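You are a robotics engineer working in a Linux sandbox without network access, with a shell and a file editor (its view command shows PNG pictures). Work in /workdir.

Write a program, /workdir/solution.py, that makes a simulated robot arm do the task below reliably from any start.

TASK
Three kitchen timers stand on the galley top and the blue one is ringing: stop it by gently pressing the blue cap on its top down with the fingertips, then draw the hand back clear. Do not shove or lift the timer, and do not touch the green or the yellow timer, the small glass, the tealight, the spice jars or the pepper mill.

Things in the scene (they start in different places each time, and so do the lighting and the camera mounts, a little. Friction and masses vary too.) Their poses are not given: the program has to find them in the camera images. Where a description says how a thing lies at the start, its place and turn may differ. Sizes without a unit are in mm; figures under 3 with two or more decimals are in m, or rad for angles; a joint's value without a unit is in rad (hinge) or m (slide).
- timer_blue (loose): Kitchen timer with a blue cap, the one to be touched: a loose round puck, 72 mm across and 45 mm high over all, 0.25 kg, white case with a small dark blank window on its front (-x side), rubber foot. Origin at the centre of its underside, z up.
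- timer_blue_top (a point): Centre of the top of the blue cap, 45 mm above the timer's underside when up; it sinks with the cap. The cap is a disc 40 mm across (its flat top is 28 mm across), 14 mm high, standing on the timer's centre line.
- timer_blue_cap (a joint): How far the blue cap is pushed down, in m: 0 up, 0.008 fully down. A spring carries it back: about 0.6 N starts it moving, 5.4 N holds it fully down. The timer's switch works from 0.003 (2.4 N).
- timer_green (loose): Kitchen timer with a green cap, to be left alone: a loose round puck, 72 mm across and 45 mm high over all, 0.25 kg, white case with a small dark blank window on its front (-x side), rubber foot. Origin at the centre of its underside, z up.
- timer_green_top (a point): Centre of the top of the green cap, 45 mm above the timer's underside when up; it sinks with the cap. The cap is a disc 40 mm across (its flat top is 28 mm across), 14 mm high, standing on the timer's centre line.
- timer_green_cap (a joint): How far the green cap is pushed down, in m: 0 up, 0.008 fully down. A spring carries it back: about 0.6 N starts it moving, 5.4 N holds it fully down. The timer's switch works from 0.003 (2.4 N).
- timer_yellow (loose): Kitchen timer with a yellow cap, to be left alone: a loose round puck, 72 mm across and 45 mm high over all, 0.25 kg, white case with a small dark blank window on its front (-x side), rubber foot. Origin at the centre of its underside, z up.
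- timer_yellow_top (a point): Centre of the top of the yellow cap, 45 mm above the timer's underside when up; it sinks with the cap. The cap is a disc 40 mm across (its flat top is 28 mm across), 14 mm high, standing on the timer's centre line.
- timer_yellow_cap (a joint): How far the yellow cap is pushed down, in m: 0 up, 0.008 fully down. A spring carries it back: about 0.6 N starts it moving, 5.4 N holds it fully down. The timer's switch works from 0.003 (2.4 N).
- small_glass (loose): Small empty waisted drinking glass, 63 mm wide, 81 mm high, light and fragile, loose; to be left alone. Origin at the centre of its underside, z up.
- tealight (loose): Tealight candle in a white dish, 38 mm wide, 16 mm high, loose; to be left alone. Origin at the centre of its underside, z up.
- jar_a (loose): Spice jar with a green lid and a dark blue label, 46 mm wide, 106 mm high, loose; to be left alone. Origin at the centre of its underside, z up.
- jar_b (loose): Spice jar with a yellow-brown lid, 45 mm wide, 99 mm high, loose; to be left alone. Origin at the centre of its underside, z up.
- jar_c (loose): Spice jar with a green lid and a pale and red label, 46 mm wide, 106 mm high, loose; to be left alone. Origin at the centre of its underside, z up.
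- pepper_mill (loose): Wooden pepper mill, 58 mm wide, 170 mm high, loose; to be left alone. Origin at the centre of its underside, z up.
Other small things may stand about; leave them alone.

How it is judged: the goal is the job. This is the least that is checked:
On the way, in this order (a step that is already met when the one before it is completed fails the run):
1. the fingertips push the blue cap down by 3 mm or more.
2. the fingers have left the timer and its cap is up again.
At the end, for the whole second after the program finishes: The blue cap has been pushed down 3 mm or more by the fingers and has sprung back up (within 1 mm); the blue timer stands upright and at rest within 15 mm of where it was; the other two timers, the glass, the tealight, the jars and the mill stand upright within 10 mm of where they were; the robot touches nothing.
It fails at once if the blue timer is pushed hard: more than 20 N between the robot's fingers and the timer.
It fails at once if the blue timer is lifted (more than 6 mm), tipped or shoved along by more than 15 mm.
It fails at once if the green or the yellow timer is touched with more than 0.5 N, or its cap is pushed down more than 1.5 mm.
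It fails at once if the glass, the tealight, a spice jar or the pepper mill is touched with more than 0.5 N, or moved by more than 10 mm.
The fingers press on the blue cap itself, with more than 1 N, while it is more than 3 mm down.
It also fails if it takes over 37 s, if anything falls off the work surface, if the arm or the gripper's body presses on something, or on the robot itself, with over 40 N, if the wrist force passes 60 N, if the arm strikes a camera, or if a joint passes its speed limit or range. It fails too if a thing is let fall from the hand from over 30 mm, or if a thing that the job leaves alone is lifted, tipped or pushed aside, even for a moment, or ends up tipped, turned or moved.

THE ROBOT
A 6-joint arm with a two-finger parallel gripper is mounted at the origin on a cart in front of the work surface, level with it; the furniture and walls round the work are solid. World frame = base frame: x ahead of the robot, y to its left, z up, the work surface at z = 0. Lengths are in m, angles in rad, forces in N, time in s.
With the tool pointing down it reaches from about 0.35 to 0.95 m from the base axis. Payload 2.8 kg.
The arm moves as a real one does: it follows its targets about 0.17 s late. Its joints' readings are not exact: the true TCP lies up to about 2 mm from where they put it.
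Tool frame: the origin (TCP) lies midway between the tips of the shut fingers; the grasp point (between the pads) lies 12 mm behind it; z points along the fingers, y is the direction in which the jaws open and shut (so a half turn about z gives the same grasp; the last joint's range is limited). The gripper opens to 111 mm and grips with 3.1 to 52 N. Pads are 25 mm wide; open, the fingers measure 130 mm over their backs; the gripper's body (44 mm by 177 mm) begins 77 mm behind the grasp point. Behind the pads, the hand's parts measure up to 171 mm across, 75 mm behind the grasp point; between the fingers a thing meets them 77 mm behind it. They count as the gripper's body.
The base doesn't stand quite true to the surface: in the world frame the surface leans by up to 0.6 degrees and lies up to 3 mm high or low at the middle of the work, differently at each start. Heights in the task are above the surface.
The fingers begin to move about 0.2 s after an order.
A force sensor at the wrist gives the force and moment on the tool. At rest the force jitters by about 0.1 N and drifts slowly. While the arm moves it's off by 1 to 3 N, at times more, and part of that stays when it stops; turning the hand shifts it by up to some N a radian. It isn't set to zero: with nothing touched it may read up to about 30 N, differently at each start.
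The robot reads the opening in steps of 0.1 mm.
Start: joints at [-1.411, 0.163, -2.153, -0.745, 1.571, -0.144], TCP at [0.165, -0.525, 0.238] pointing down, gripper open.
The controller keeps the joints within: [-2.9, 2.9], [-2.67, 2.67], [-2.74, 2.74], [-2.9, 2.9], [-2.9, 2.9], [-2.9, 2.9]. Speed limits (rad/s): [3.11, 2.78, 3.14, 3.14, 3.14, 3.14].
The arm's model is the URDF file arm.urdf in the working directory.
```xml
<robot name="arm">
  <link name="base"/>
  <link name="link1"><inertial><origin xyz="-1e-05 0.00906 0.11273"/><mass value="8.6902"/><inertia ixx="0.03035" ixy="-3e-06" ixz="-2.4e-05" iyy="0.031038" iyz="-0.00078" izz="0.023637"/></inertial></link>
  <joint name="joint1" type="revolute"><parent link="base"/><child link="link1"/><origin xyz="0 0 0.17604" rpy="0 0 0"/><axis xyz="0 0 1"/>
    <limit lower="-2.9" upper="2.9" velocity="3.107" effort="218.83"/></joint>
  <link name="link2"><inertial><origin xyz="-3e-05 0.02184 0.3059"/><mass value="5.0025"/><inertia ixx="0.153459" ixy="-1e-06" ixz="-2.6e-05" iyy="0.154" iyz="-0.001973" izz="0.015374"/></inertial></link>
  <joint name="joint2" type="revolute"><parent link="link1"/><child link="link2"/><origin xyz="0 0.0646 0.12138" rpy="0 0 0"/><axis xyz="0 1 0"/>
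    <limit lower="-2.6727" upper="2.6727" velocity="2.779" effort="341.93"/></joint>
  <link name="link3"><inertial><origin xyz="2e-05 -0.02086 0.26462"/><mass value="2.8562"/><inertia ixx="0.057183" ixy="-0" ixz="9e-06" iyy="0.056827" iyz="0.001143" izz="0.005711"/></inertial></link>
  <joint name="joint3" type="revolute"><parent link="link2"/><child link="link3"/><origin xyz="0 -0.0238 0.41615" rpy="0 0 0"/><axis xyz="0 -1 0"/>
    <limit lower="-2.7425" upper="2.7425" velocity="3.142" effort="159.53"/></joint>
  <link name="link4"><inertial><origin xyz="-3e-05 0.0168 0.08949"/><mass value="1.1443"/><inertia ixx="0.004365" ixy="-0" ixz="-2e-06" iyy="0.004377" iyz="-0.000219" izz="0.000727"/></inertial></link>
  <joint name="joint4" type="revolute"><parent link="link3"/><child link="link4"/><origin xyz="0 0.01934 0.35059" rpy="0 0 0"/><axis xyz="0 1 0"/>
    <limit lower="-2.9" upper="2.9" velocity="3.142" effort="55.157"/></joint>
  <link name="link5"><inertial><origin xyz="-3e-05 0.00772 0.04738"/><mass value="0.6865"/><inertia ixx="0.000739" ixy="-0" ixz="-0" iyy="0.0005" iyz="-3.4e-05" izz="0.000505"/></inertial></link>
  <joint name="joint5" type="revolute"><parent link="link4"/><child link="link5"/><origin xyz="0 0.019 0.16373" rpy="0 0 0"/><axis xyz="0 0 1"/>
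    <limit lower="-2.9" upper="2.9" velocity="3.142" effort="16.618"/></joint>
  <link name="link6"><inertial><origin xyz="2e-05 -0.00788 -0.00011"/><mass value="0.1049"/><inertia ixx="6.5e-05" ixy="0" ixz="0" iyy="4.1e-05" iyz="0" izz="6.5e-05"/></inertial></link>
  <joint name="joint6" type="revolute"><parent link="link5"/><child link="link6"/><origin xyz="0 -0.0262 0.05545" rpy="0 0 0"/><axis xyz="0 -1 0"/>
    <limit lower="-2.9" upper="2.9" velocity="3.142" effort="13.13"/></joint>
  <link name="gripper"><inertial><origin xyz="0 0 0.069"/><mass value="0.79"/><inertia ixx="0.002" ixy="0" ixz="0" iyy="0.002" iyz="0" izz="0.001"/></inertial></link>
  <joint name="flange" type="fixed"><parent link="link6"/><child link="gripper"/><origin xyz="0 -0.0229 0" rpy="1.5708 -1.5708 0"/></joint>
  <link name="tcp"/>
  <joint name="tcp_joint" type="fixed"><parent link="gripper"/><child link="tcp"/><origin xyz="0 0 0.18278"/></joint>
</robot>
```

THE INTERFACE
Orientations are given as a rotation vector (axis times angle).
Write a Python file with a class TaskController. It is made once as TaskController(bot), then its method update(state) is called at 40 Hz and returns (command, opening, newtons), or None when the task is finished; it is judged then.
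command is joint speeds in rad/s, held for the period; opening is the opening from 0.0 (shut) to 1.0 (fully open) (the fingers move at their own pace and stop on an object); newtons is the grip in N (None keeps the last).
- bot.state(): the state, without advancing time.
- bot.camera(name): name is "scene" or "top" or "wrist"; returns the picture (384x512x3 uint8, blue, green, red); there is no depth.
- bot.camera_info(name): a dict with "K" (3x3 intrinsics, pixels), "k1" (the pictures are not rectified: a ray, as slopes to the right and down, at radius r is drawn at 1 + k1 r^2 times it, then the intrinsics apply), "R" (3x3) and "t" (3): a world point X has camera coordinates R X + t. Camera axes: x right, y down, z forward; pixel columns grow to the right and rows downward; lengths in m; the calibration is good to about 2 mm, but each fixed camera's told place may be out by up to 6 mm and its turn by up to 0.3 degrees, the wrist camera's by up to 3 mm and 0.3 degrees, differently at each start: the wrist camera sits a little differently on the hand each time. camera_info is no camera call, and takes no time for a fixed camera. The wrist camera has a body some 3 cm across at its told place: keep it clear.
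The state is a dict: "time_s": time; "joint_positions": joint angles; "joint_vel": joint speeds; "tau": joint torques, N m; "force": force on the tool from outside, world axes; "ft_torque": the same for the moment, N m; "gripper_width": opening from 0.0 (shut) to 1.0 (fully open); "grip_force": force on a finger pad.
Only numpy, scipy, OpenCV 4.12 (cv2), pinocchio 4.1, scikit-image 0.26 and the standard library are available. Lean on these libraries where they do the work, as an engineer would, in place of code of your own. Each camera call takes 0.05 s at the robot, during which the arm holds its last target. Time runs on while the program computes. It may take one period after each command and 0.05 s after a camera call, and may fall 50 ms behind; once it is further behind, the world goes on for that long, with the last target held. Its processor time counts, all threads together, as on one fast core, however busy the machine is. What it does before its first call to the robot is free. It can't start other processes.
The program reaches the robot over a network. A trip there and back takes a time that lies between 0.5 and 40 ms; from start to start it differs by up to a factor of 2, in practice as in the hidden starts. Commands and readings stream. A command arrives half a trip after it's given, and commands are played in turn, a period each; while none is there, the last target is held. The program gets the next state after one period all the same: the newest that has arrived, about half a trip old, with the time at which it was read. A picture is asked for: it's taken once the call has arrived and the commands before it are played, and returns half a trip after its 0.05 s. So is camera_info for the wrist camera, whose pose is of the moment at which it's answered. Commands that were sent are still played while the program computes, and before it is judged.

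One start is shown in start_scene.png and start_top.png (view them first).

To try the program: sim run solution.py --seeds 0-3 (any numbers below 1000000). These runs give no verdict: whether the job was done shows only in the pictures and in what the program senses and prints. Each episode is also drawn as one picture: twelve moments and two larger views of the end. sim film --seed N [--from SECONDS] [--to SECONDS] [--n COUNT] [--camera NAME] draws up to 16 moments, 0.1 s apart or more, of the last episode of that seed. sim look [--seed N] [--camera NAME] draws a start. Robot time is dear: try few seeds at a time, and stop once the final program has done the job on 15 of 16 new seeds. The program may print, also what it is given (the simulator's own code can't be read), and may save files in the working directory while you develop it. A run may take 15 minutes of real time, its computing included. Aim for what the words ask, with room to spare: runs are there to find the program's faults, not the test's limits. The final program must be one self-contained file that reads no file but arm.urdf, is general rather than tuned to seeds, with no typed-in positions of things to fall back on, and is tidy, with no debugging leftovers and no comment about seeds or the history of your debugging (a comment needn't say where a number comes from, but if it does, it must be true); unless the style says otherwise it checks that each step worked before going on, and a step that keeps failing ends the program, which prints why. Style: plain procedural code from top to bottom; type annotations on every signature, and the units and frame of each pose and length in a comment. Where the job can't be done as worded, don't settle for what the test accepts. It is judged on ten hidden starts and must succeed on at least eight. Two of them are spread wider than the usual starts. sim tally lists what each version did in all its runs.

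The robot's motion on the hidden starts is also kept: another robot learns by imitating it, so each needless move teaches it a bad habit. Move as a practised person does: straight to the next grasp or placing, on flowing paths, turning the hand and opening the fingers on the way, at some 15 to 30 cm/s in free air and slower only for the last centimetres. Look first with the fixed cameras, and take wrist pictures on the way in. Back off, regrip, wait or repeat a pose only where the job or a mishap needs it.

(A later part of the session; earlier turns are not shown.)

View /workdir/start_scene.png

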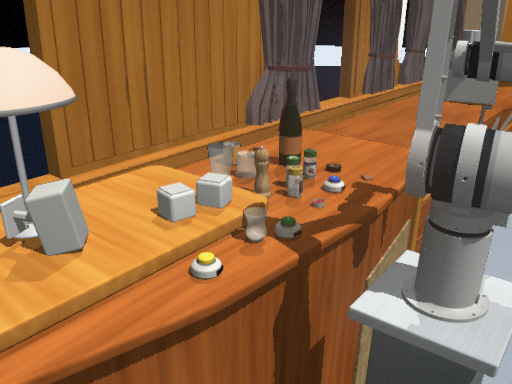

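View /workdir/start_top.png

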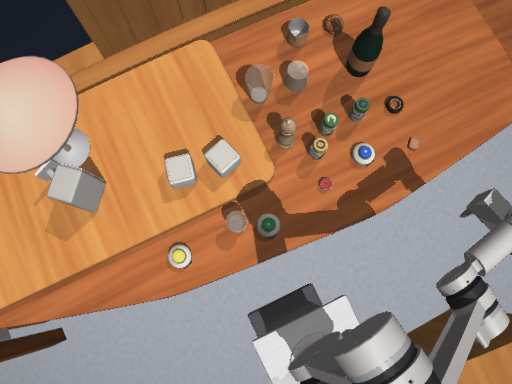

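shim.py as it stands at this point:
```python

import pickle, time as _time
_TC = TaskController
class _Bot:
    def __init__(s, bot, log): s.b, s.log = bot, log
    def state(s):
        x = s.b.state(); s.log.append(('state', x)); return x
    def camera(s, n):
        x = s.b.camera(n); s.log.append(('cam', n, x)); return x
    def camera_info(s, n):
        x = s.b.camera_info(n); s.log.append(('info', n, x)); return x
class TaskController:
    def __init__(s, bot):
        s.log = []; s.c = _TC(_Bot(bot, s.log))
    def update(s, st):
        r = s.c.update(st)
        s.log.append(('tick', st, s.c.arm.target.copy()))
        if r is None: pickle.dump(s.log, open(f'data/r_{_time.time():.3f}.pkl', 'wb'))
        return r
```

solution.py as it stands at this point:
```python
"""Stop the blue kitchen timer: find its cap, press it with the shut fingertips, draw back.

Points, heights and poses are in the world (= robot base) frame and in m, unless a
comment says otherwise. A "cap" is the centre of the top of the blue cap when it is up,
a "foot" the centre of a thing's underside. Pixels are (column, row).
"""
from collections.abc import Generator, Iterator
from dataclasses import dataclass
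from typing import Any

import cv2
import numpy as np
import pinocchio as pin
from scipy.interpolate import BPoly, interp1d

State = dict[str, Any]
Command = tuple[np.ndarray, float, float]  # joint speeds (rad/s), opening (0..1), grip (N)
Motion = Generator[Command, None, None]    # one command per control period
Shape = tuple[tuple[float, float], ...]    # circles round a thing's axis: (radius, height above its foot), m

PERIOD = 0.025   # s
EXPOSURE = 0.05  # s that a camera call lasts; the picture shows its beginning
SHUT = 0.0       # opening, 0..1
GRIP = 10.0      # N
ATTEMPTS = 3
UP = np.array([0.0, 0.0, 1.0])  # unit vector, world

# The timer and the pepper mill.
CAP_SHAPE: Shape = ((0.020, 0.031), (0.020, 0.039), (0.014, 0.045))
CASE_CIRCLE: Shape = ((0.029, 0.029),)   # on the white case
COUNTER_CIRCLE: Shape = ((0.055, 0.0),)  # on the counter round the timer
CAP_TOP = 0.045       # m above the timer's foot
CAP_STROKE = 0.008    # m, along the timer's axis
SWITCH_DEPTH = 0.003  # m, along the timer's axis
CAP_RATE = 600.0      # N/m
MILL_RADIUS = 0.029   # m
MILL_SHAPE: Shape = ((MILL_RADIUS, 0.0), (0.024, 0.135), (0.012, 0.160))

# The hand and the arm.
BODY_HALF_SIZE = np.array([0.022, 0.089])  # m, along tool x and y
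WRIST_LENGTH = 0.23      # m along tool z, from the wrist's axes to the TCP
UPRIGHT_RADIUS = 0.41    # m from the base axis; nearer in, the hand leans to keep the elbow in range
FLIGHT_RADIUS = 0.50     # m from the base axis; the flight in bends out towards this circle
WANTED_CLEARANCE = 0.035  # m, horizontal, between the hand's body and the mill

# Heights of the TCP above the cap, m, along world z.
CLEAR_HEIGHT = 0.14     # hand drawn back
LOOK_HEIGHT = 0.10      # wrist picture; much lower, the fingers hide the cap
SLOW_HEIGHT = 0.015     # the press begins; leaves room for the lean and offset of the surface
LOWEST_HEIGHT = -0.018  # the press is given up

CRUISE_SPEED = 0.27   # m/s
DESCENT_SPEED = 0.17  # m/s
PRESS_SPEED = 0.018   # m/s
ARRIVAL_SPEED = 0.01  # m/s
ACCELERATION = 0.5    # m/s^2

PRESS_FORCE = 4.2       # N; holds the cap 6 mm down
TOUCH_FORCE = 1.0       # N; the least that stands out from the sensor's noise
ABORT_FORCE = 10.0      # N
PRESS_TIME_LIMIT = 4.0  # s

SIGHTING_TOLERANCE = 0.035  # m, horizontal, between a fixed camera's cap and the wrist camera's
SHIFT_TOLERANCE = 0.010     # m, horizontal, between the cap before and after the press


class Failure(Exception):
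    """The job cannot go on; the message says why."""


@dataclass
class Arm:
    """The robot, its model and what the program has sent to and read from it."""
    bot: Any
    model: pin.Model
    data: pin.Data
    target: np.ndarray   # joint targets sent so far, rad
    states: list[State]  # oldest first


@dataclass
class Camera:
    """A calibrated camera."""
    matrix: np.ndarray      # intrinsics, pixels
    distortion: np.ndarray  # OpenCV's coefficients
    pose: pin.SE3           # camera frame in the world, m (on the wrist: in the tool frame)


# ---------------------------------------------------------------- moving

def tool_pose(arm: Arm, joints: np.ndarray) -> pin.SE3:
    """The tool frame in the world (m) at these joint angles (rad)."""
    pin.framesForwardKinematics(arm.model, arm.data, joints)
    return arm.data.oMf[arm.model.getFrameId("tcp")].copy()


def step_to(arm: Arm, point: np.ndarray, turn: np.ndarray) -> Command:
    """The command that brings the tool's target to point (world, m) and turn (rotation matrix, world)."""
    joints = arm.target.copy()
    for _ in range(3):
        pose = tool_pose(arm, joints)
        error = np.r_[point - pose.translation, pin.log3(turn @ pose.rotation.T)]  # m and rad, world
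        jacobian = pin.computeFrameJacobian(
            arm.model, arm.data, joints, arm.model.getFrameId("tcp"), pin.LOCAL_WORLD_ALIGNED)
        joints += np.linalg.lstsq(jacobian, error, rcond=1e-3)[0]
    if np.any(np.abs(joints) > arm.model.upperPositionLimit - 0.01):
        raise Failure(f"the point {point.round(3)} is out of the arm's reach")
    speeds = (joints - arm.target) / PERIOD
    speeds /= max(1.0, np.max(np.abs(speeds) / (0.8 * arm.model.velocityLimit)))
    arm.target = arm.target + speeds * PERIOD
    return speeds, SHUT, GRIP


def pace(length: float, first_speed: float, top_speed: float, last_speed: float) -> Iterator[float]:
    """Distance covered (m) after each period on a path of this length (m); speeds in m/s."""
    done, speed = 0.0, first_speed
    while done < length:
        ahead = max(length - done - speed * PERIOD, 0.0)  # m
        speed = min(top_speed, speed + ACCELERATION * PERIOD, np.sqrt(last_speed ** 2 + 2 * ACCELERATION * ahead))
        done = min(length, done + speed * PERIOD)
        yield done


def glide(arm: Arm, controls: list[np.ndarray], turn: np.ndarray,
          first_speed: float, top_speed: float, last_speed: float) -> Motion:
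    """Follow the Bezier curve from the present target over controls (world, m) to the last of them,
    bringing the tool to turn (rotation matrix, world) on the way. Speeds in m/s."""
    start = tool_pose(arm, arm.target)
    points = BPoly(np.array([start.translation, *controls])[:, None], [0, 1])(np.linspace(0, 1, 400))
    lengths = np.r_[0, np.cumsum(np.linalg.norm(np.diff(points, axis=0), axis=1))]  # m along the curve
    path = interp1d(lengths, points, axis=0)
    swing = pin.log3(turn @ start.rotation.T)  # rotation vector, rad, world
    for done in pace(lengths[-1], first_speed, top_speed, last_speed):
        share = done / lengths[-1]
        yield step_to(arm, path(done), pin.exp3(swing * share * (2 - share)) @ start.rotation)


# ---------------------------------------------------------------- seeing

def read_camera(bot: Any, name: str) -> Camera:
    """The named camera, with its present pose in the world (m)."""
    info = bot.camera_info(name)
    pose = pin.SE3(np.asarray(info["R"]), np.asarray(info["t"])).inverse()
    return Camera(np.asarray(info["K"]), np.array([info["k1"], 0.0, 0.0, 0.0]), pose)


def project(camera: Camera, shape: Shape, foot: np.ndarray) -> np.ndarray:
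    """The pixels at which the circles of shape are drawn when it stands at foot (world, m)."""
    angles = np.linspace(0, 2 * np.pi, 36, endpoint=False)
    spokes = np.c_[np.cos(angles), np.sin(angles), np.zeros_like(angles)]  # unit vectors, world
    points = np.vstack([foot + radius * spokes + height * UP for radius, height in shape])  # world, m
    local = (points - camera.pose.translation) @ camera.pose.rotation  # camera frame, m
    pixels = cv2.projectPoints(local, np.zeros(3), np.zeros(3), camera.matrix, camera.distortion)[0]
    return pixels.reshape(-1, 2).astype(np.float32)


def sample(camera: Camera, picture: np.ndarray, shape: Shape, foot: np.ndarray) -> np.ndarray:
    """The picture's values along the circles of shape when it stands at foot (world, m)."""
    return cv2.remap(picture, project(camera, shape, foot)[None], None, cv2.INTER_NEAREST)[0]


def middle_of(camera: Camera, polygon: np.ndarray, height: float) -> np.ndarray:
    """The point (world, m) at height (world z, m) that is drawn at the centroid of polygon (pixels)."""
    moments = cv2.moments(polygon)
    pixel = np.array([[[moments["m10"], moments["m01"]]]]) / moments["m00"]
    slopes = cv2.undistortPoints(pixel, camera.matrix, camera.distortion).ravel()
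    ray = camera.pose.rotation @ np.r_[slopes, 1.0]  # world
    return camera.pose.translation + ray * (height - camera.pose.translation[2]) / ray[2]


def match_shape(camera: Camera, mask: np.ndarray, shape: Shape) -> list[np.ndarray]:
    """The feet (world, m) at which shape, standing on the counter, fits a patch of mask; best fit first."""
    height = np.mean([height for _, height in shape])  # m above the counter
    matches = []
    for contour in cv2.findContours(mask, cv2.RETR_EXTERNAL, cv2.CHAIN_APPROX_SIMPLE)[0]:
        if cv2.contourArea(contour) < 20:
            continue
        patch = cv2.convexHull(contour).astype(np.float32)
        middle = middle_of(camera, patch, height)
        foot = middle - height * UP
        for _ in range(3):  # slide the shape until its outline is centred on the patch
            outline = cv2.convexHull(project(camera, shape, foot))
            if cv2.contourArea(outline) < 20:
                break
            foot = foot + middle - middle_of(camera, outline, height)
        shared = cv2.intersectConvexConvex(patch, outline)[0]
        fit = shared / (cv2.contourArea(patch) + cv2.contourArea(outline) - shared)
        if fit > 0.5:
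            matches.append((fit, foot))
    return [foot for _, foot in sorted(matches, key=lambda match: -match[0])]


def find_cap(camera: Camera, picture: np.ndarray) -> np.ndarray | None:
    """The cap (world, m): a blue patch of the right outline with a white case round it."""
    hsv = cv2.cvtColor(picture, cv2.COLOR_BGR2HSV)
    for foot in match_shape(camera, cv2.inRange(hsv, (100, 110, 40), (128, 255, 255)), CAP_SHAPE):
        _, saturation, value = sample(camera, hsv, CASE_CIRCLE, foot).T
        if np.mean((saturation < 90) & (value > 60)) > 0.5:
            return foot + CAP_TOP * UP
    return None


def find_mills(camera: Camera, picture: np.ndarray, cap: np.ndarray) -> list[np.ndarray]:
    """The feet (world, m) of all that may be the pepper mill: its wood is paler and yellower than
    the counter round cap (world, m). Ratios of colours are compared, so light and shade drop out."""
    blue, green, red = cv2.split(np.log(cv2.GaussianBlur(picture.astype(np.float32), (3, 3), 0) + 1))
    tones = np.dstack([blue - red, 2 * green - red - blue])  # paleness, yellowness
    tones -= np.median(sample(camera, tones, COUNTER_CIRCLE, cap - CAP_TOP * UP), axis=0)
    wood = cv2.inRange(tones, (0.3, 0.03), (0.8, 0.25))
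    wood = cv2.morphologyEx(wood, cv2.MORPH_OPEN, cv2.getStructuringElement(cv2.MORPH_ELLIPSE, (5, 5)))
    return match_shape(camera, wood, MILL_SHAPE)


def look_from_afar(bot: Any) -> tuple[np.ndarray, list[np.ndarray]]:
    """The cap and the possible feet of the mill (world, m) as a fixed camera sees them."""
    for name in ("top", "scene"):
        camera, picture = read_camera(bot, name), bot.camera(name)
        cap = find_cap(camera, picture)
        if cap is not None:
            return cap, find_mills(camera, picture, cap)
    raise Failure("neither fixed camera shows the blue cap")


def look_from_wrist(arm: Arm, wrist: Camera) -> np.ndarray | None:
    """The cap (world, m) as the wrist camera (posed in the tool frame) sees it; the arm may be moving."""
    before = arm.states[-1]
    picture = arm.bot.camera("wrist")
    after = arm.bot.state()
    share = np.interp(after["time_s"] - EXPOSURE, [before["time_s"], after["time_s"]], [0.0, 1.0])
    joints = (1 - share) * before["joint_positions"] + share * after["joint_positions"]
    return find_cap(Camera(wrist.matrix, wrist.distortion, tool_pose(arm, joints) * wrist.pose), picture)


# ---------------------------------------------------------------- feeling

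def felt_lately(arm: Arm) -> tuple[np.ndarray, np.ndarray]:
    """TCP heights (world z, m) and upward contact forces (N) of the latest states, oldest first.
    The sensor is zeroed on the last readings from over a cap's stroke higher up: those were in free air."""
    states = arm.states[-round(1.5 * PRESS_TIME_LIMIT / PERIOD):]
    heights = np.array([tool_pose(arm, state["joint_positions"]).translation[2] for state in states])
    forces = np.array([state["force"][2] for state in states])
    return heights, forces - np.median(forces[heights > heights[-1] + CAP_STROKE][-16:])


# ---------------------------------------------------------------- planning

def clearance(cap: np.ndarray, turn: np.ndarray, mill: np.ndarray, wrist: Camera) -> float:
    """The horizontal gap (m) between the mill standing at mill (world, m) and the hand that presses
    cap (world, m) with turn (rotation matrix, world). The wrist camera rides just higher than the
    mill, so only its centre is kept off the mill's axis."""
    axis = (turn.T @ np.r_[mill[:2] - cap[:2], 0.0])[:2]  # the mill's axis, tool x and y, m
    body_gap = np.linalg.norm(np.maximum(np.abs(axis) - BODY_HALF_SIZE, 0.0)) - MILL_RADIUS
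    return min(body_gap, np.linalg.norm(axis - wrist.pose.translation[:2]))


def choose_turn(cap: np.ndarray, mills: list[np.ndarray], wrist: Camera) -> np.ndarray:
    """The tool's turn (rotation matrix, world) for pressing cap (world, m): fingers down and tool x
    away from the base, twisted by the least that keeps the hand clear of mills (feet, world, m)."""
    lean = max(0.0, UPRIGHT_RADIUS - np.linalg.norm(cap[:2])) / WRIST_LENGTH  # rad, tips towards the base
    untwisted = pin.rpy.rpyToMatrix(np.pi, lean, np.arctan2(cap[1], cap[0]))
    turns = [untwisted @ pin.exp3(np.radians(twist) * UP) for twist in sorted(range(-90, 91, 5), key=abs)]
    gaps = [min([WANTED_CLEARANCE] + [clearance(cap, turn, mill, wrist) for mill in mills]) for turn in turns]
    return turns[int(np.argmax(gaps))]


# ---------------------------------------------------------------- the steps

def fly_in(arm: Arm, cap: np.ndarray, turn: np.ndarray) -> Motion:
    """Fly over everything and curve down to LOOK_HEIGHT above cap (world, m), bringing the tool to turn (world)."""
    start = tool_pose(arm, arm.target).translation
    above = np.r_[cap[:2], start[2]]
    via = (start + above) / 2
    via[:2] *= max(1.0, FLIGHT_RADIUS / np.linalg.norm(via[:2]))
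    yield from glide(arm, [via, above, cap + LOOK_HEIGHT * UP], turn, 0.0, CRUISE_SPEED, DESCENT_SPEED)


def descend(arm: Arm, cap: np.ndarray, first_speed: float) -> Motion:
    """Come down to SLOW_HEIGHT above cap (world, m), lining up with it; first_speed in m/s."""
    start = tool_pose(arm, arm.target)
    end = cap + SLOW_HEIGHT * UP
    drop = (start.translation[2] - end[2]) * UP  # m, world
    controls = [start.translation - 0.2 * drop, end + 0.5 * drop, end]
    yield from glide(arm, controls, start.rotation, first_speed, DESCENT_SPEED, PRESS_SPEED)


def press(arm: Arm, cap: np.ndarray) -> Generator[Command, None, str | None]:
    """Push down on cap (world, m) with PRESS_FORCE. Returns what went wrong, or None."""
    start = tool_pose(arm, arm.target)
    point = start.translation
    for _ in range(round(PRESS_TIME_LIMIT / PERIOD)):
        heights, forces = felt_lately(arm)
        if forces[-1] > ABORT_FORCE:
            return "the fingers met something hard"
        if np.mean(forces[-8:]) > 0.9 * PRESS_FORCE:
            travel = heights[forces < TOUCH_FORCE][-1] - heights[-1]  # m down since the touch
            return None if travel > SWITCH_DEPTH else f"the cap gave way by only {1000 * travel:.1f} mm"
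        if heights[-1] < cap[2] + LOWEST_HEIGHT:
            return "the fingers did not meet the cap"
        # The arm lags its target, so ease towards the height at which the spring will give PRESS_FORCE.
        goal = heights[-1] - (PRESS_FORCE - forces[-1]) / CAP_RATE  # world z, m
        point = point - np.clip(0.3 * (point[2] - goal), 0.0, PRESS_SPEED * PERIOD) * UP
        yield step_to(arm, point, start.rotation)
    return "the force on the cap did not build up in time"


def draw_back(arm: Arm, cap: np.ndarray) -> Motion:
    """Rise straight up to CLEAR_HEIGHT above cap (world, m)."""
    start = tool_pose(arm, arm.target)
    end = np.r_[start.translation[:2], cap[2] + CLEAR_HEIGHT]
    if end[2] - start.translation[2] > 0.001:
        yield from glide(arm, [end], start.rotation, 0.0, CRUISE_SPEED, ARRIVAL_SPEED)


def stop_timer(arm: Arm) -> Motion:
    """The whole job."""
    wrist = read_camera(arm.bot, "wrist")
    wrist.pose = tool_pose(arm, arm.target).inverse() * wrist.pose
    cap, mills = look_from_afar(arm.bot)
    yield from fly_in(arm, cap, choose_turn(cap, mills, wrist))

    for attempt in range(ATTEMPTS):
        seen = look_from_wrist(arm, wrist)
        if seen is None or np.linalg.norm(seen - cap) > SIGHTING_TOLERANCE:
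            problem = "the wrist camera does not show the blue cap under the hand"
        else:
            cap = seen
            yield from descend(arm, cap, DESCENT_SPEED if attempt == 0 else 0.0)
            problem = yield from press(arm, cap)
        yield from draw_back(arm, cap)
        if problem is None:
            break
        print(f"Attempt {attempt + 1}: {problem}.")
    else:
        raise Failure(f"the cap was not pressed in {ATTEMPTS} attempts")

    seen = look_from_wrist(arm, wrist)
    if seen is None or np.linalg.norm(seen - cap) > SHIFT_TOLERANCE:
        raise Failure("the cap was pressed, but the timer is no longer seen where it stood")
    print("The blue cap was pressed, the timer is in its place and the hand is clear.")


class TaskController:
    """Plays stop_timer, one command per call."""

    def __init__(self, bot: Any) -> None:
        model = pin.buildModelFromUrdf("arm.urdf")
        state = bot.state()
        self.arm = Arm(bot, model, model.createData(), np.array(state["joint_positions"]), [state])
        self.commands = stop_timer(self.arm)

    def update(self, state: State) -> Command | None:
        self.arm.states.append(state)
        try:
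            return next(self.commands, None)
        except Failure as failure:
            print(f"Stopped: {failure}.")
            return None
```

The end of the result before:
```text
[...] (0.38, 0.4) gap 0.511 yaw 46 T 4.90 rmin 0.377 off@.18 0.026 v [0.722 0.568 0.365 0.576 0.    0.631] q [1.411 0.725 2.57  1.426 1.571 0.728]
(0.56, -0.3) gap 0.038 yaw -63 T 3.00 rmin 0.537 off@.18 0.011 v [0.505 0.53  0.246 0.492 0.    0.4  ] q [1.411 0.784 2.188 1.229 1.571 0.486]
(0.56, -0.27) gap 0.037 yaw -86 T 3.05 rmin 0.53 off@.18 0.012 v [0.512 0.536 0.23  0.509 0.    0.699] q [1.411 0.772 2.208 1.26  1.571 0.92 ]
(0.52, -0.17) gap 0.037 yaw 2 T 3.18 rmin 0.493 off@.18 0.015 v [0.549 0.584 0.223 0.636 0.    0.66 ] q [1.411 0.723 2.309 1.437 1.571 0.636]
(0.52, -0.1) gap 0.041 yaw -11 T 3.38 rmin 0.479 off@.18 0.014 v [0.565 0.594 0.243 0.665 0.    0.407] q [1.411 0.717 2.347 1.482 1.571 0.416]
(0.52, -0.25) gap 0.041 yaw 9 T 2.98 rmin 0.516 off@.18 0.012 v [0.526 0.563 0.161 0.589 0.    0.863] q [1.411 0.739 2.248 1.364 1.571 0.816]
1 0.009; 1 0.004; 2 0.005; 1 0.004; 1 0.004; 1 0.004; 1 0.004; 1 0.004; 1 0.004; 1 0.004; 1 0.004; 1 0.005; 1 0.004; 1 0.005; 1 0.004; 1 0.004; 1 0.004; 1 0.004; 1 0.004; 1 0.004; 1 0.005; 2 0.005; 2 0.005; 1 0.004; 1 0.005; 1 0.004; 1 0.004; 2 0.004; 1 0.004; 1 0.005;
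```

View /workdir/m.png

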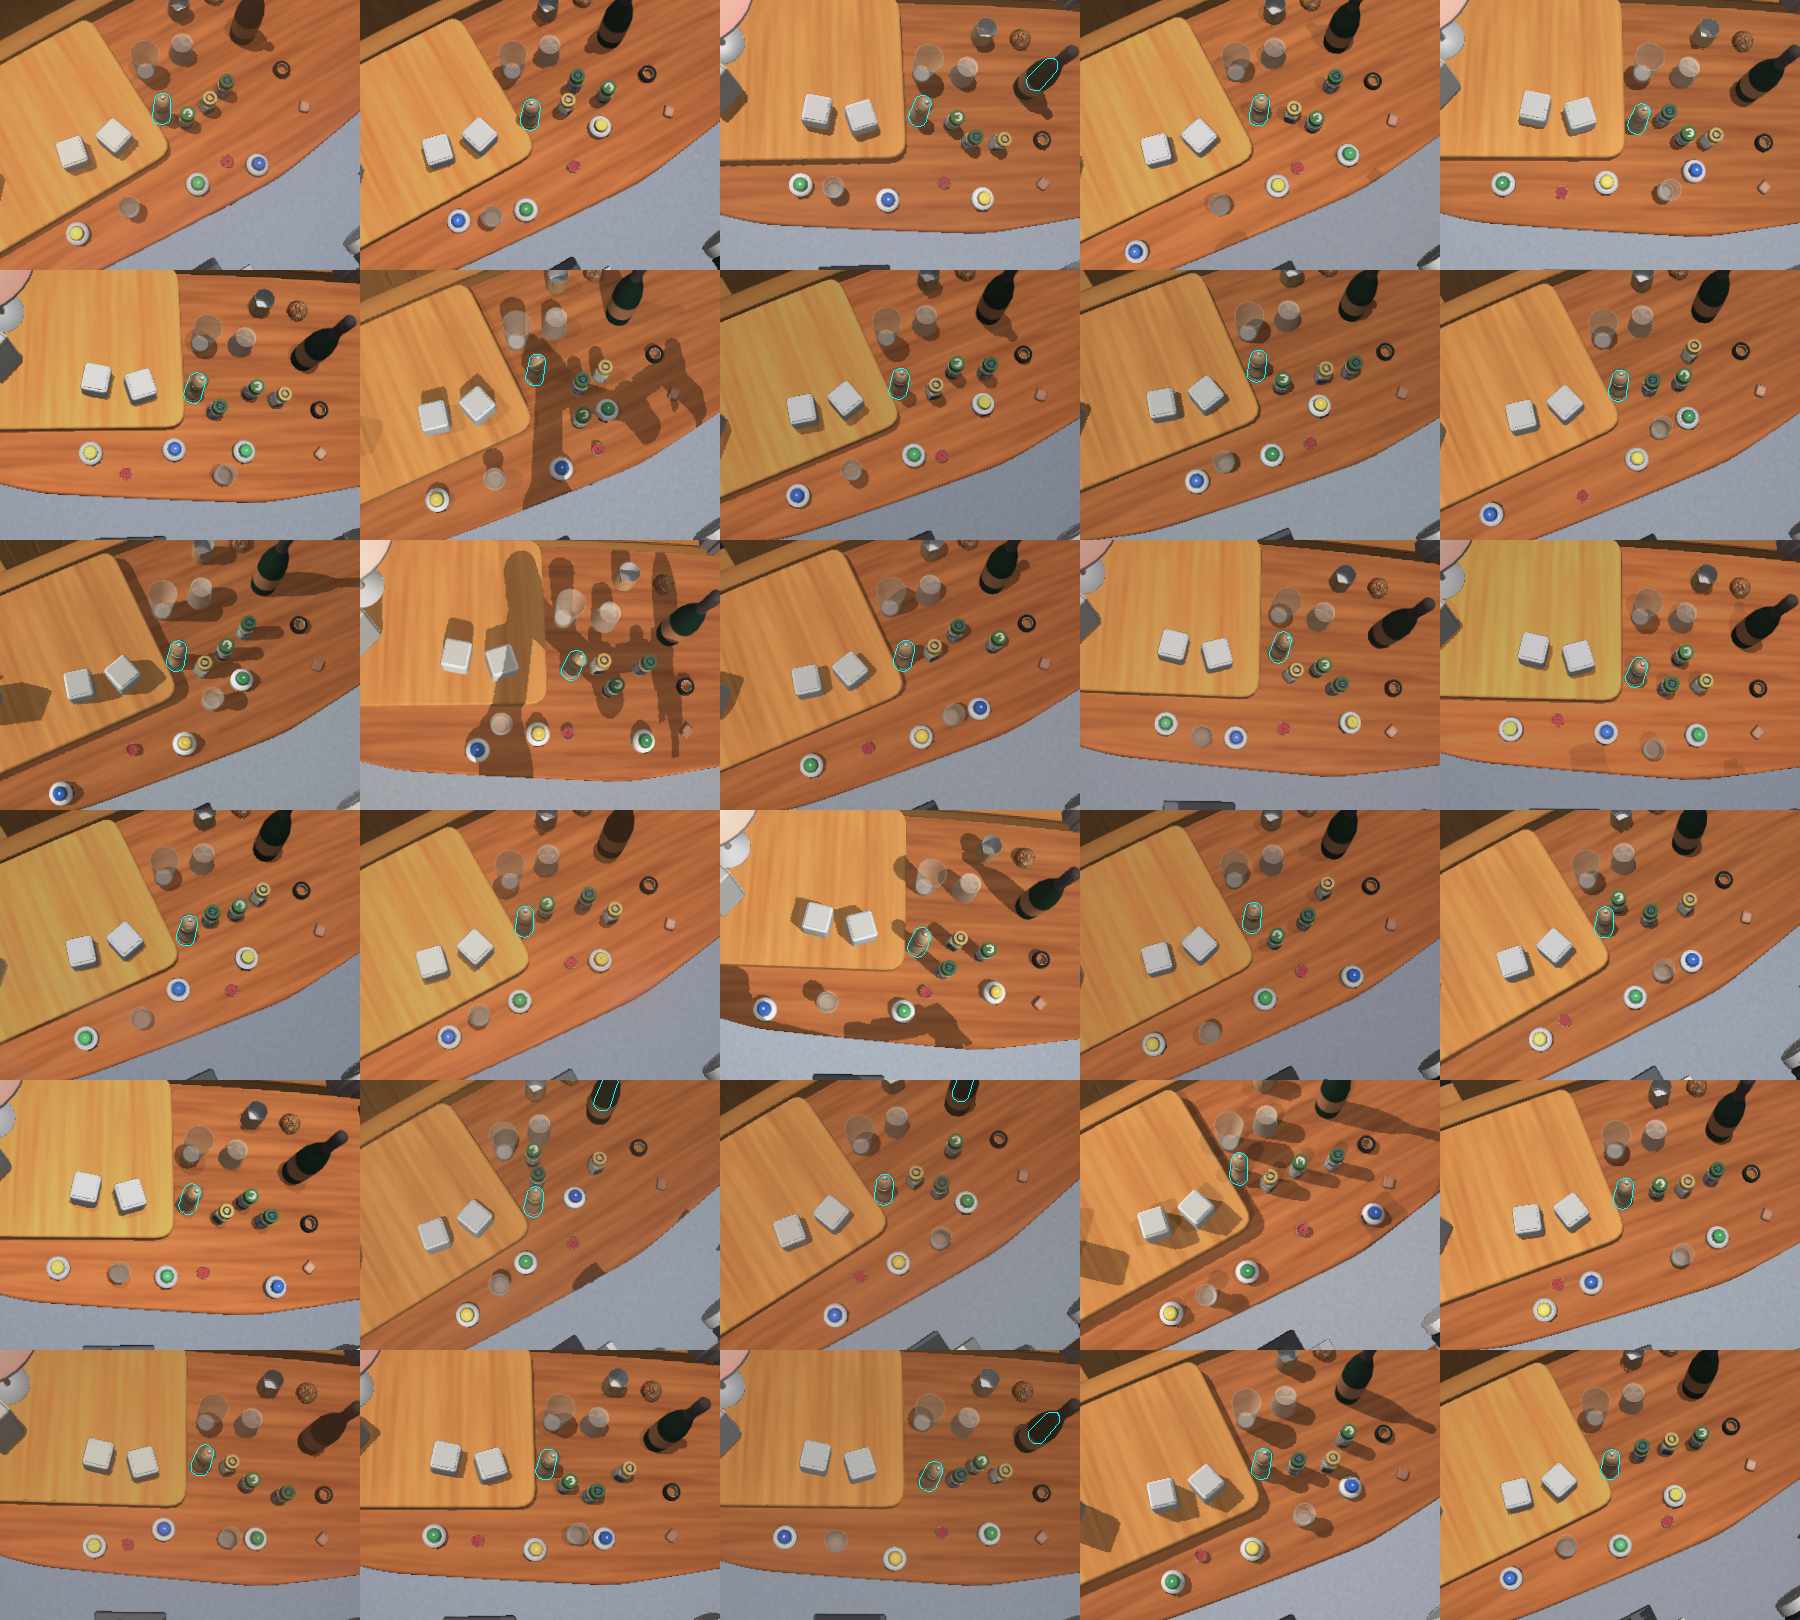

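```bash
cd /workdir; python3 - <<'E'
s=open('solution.py').read()
s=s.replace("""    for done in pace(lengths[-1], first_speed, top_speed, last_speed):
        share = done / lengths[-1]
        yield step_to(arm, path(done), pin.exp3(swing * share * (2 - share)) @ start.rotation)
""","""    span = max(np.linalg.norm(points[-1, :2] - points[0, :2]), 0.001)  # m, horizontal
    for done in pace(lengths[-1], first_speed, top_speed, last_speed):
        point = path(done)
        share = 1 - np.linalg.norm(points[-1, :2] - point[:2]) / span
        yield step_to(arm, point, pin.exp3(swing * share) @ start.rotation)
""").replace("bringing the tool to turn (rotation matrix, world) on the way.","bringing the tool to turn (rotation matrix, world) as it moves across.")
open('solution.py','w').write(s)
E
python3 t1.py | head -11
cat > shim.py <<'E'

import pickle, time as _time
_TC = TaskController
class _Bot:
    def __init__(s, bot, log): s.b, s.log = bot, log
    def state(s):
        x = s.b.state(); s.log.append(('state', x)); return x
    def camera(s, n):
        x = s.b.camera(n); s.log.append(('cam', n, x)); return x
    def camera_info(s, n):
        x = s.b.camera_info(n); s.log.append(('info', n, x)); return x
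def _w(f):
    def g(*a):
        r = f(*a); print(f.__name__, np.round(r, 4).tolist() if r is not None else None); return r
    return g
find_cap = _w(find_cap); find_mills = _w(find_mills)
_db = draw_back
def draw_back(arm, cap):
    h, f = felt_lately(arm); print('force', f[-8:].mean().round(2), 'travel', (h[f < 1][-1] - h[-1]).round(4), 'z', h[-1].round(4), 't', arm.states[-1]['time_s'])
    yield from _db(arm, cap)
class TaskController:
    def __init__(s, bot):
        s.log = []; s.c = _TC(_Bot(bot, s.log))
    def update(s, st):
        r = s.c.update(st)
        s.log.append(('tick', st, s.c.arm.target.copy()))
        if r is None: pickle.dump(s.log, open(f'data/r_{_time.time():.3f}.pkl', 'wb'))
        return r
E
cat solution.py shim.py > dev.py; sim run dev.py --seeds 121,111,104,106; python3 plot.py 4
```

View /workdir/m.png

```text
(0.5, -0.41) gap 0.163 yaw -39 T 2.65 rmin 0.549 off@.18 0.008 v [0.493 0.533 0.246 0.501 0.    0.051] q [1.411 0.794 2.154 1.204 1.571 0.144]
(0.42, -0.5) gap 0.282 yaw -50 T 2.30 rmin 0.55 off@.18 0.007 v [0.469 0.553 0.29  0.524 0.    0.055] q [1.411 0.8   2.154 1.19  1.571 0.144]
(0.37, 0) gap 0.237 yaw 0 T 3.43 rmin 0.369 off@.18 0.02 v [0.67  0.904 0.268 0.999 0.053 0.116] q [1.411 0.59  2.681 1.529 1.571 0.247]
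(0.4, 0) gap 0.213 yaw -0 T 3.48 rmin 0.395 off@.18 0.017 v [0.657 0.931 0.289 1.034 0.013 0.124] q [1.411 0.724 2.689 1.794 1.571 0.251]
(0.45, 0.3) gap 0.390 yaw 34 T 4.58 rmin 0.404 off@.18 0.028 v [0.674 0.571 0.335 0.596 0.    0.12 ] q [1.411 0.721 2.517 1.453 1.571 0.227]
(0.38, 0.4) gap 0.511 yaw 46 T 4.90 rmin 0.377 off@.18 0.026 v [0.722 0.569 0.365 0.576 0.    0.14 ] q [1.411 0.725 2.57  1.426 1.571 0.246]
(0.56, -0.3) gap 0.038 yaw -63 T 3.00 rmin 0.537 off@.18 0.011 v [0.505 0.53  0.246 0.493 0.    0.408] q [1.411 0.784 2.188 1.229 1.571 0.486]
(0.56, -0.27) gap 0.037 yaw -86 T 3.05 rmin 0.53 off@.18 0.012 v [0.512 0.536 0.229 0.509 0.001 0.644] q [1.411 0.772 2.208 1.26  1.571 0.92 ]
(0.52, -0.17) gap 0.037 yaw 2 T 3.18 rmin 0.493 off@.18 0.015 v [0.549 0.584 0.222 0.637 0.    0.232] q [1.411 0.723 2.309 1.437 1.571 0.494]
(0.52, -0.1) gap 0.041 yaw -11 T 3.38 rmin 0.479 off@.18 0.014 v [0.565 0.594 0.242 0.665 0.    0.065] q [1.411 0.717 2.346 1.482 1.571 0.181]
(0.52, -0.25) gap 0.041 yaw 9 T 2.98 rmin 0.516 off@.18 0.012 v [0.526 0.563 0.16  0.589 0.    0.377] q [1.411 0.739 2.248 1.364 1.571 0.748]
seed 121: ran (7.31 s)
  peaks (forces smoothed over 0.04 s; joint_speed as a share of its limit): {'wrist_N': 5.21, 'joint_speed': 0.18}
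  printed:
    find_cap [0.5854, -0.3179, 0.045]
    find_mills [[0.6302, -0.1886, 0.0], [0.8235, -0.6057, 0.0]]
    find_cap [0.5892, -0.3139, 0.045]
    force 3.81 travel 0.0059 z 0.0362 t 4.8083
    find_cap [0.5879, -0.3131, 0.045]
    The blue cap was pressed, the timer is in its place and the hand is clear.
seed 111: ran (7.8 s)
  peaks (forces smoothed over 0.04 s; joint_speed as a share of its limit): {'wrist_N': 4.35, 'joint_speed': 0.4}
  printed:
    find_cap [0.4311, 0.0669, 0.045]
    find_mills [[0.6746, -0.2236, 0.0]]
    find_cap [0.429, 0.0711, 0.045]
    force 3.82 travel 0.0043 z 0.0397 t 5.2917
    find_cap [0.4296, 0.0706, 0.045]
    The blue cap was pressed, the timer is in its place and the hand is clear.
seed 104: ran (7.03 s)
  peaks (forces smoothed over 0.04 s; joint_speed as a share of its limit): {'wrist_N': 4.37, 'joint_speed': 0.2}
  printed:
    find_cap [0.5216, -0.354, 0.045]
    find_mills [[0.67, -0.1778, 0.0]]
    find_cap [0.5265, -0.3553, 0.045]
    force 3.78 travel 0.0051 z 0.036 t 4.5417
    find_cap [0.5263, -0.3546, 0.045]
    The blue cap was pressed, the timer is in its place and the hand is clear.
seed 106: ran (7.32 s)
  peaks (forces smoothed over 0.04 s; joint_speed as a share of its limit): {'wrist_N': 4.28, 'joint_speed': 0.39}
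  printed:
    find_cap [0.4117, -0.1556, 0.045]
    find_mills [[0.7104, -0.2123, 0.0]]
    find_cap [0.4142, -0.1517, 0.045]
    force 3.86 travel 0.0059 z 0.0366 t 4.825
    find_cap [0.4151, -0.1528, 0.045]
    The blue cap was pressed, the timer is in its place and the hand is clear.
seed 104 drawn, picture: /workdir/pics/film_8_104.png
seed 106 drawn, picture: /workdir/pics/film_8_106.png
seed 111 drawn, picture: /workdir/pics/film_8_111.png
seed 121 drawn, picture: /workdir/pics/film_8_121.png
4 run
low [ 0.52609842 -0.35460199  0.03578531] ref [ 0.52654322 -0.35530259  0.03882246] end err [ 0.00096408 -0.00053013 -0.00601614]
low [0.42812464 0.07188572 0.03962622] ref [0.42900759 0.07113849 0.03935315] end err [ 0.00210158 -0.00019254 -0.00582114]
low [ 0.41476204 -0.1520128   0.0365777 ] ref [ 0.41422009 -0.1517383   0.03913266] end err [ 0.00170554 -0.00103908 -0.00614441]
low [ 0.58868089 -0.31348673  0.03604264] ref [ 0.58917249 -0.31385562  0.04060281] end err [ 0.00076343 -0.00049201 -0.00598801]
```

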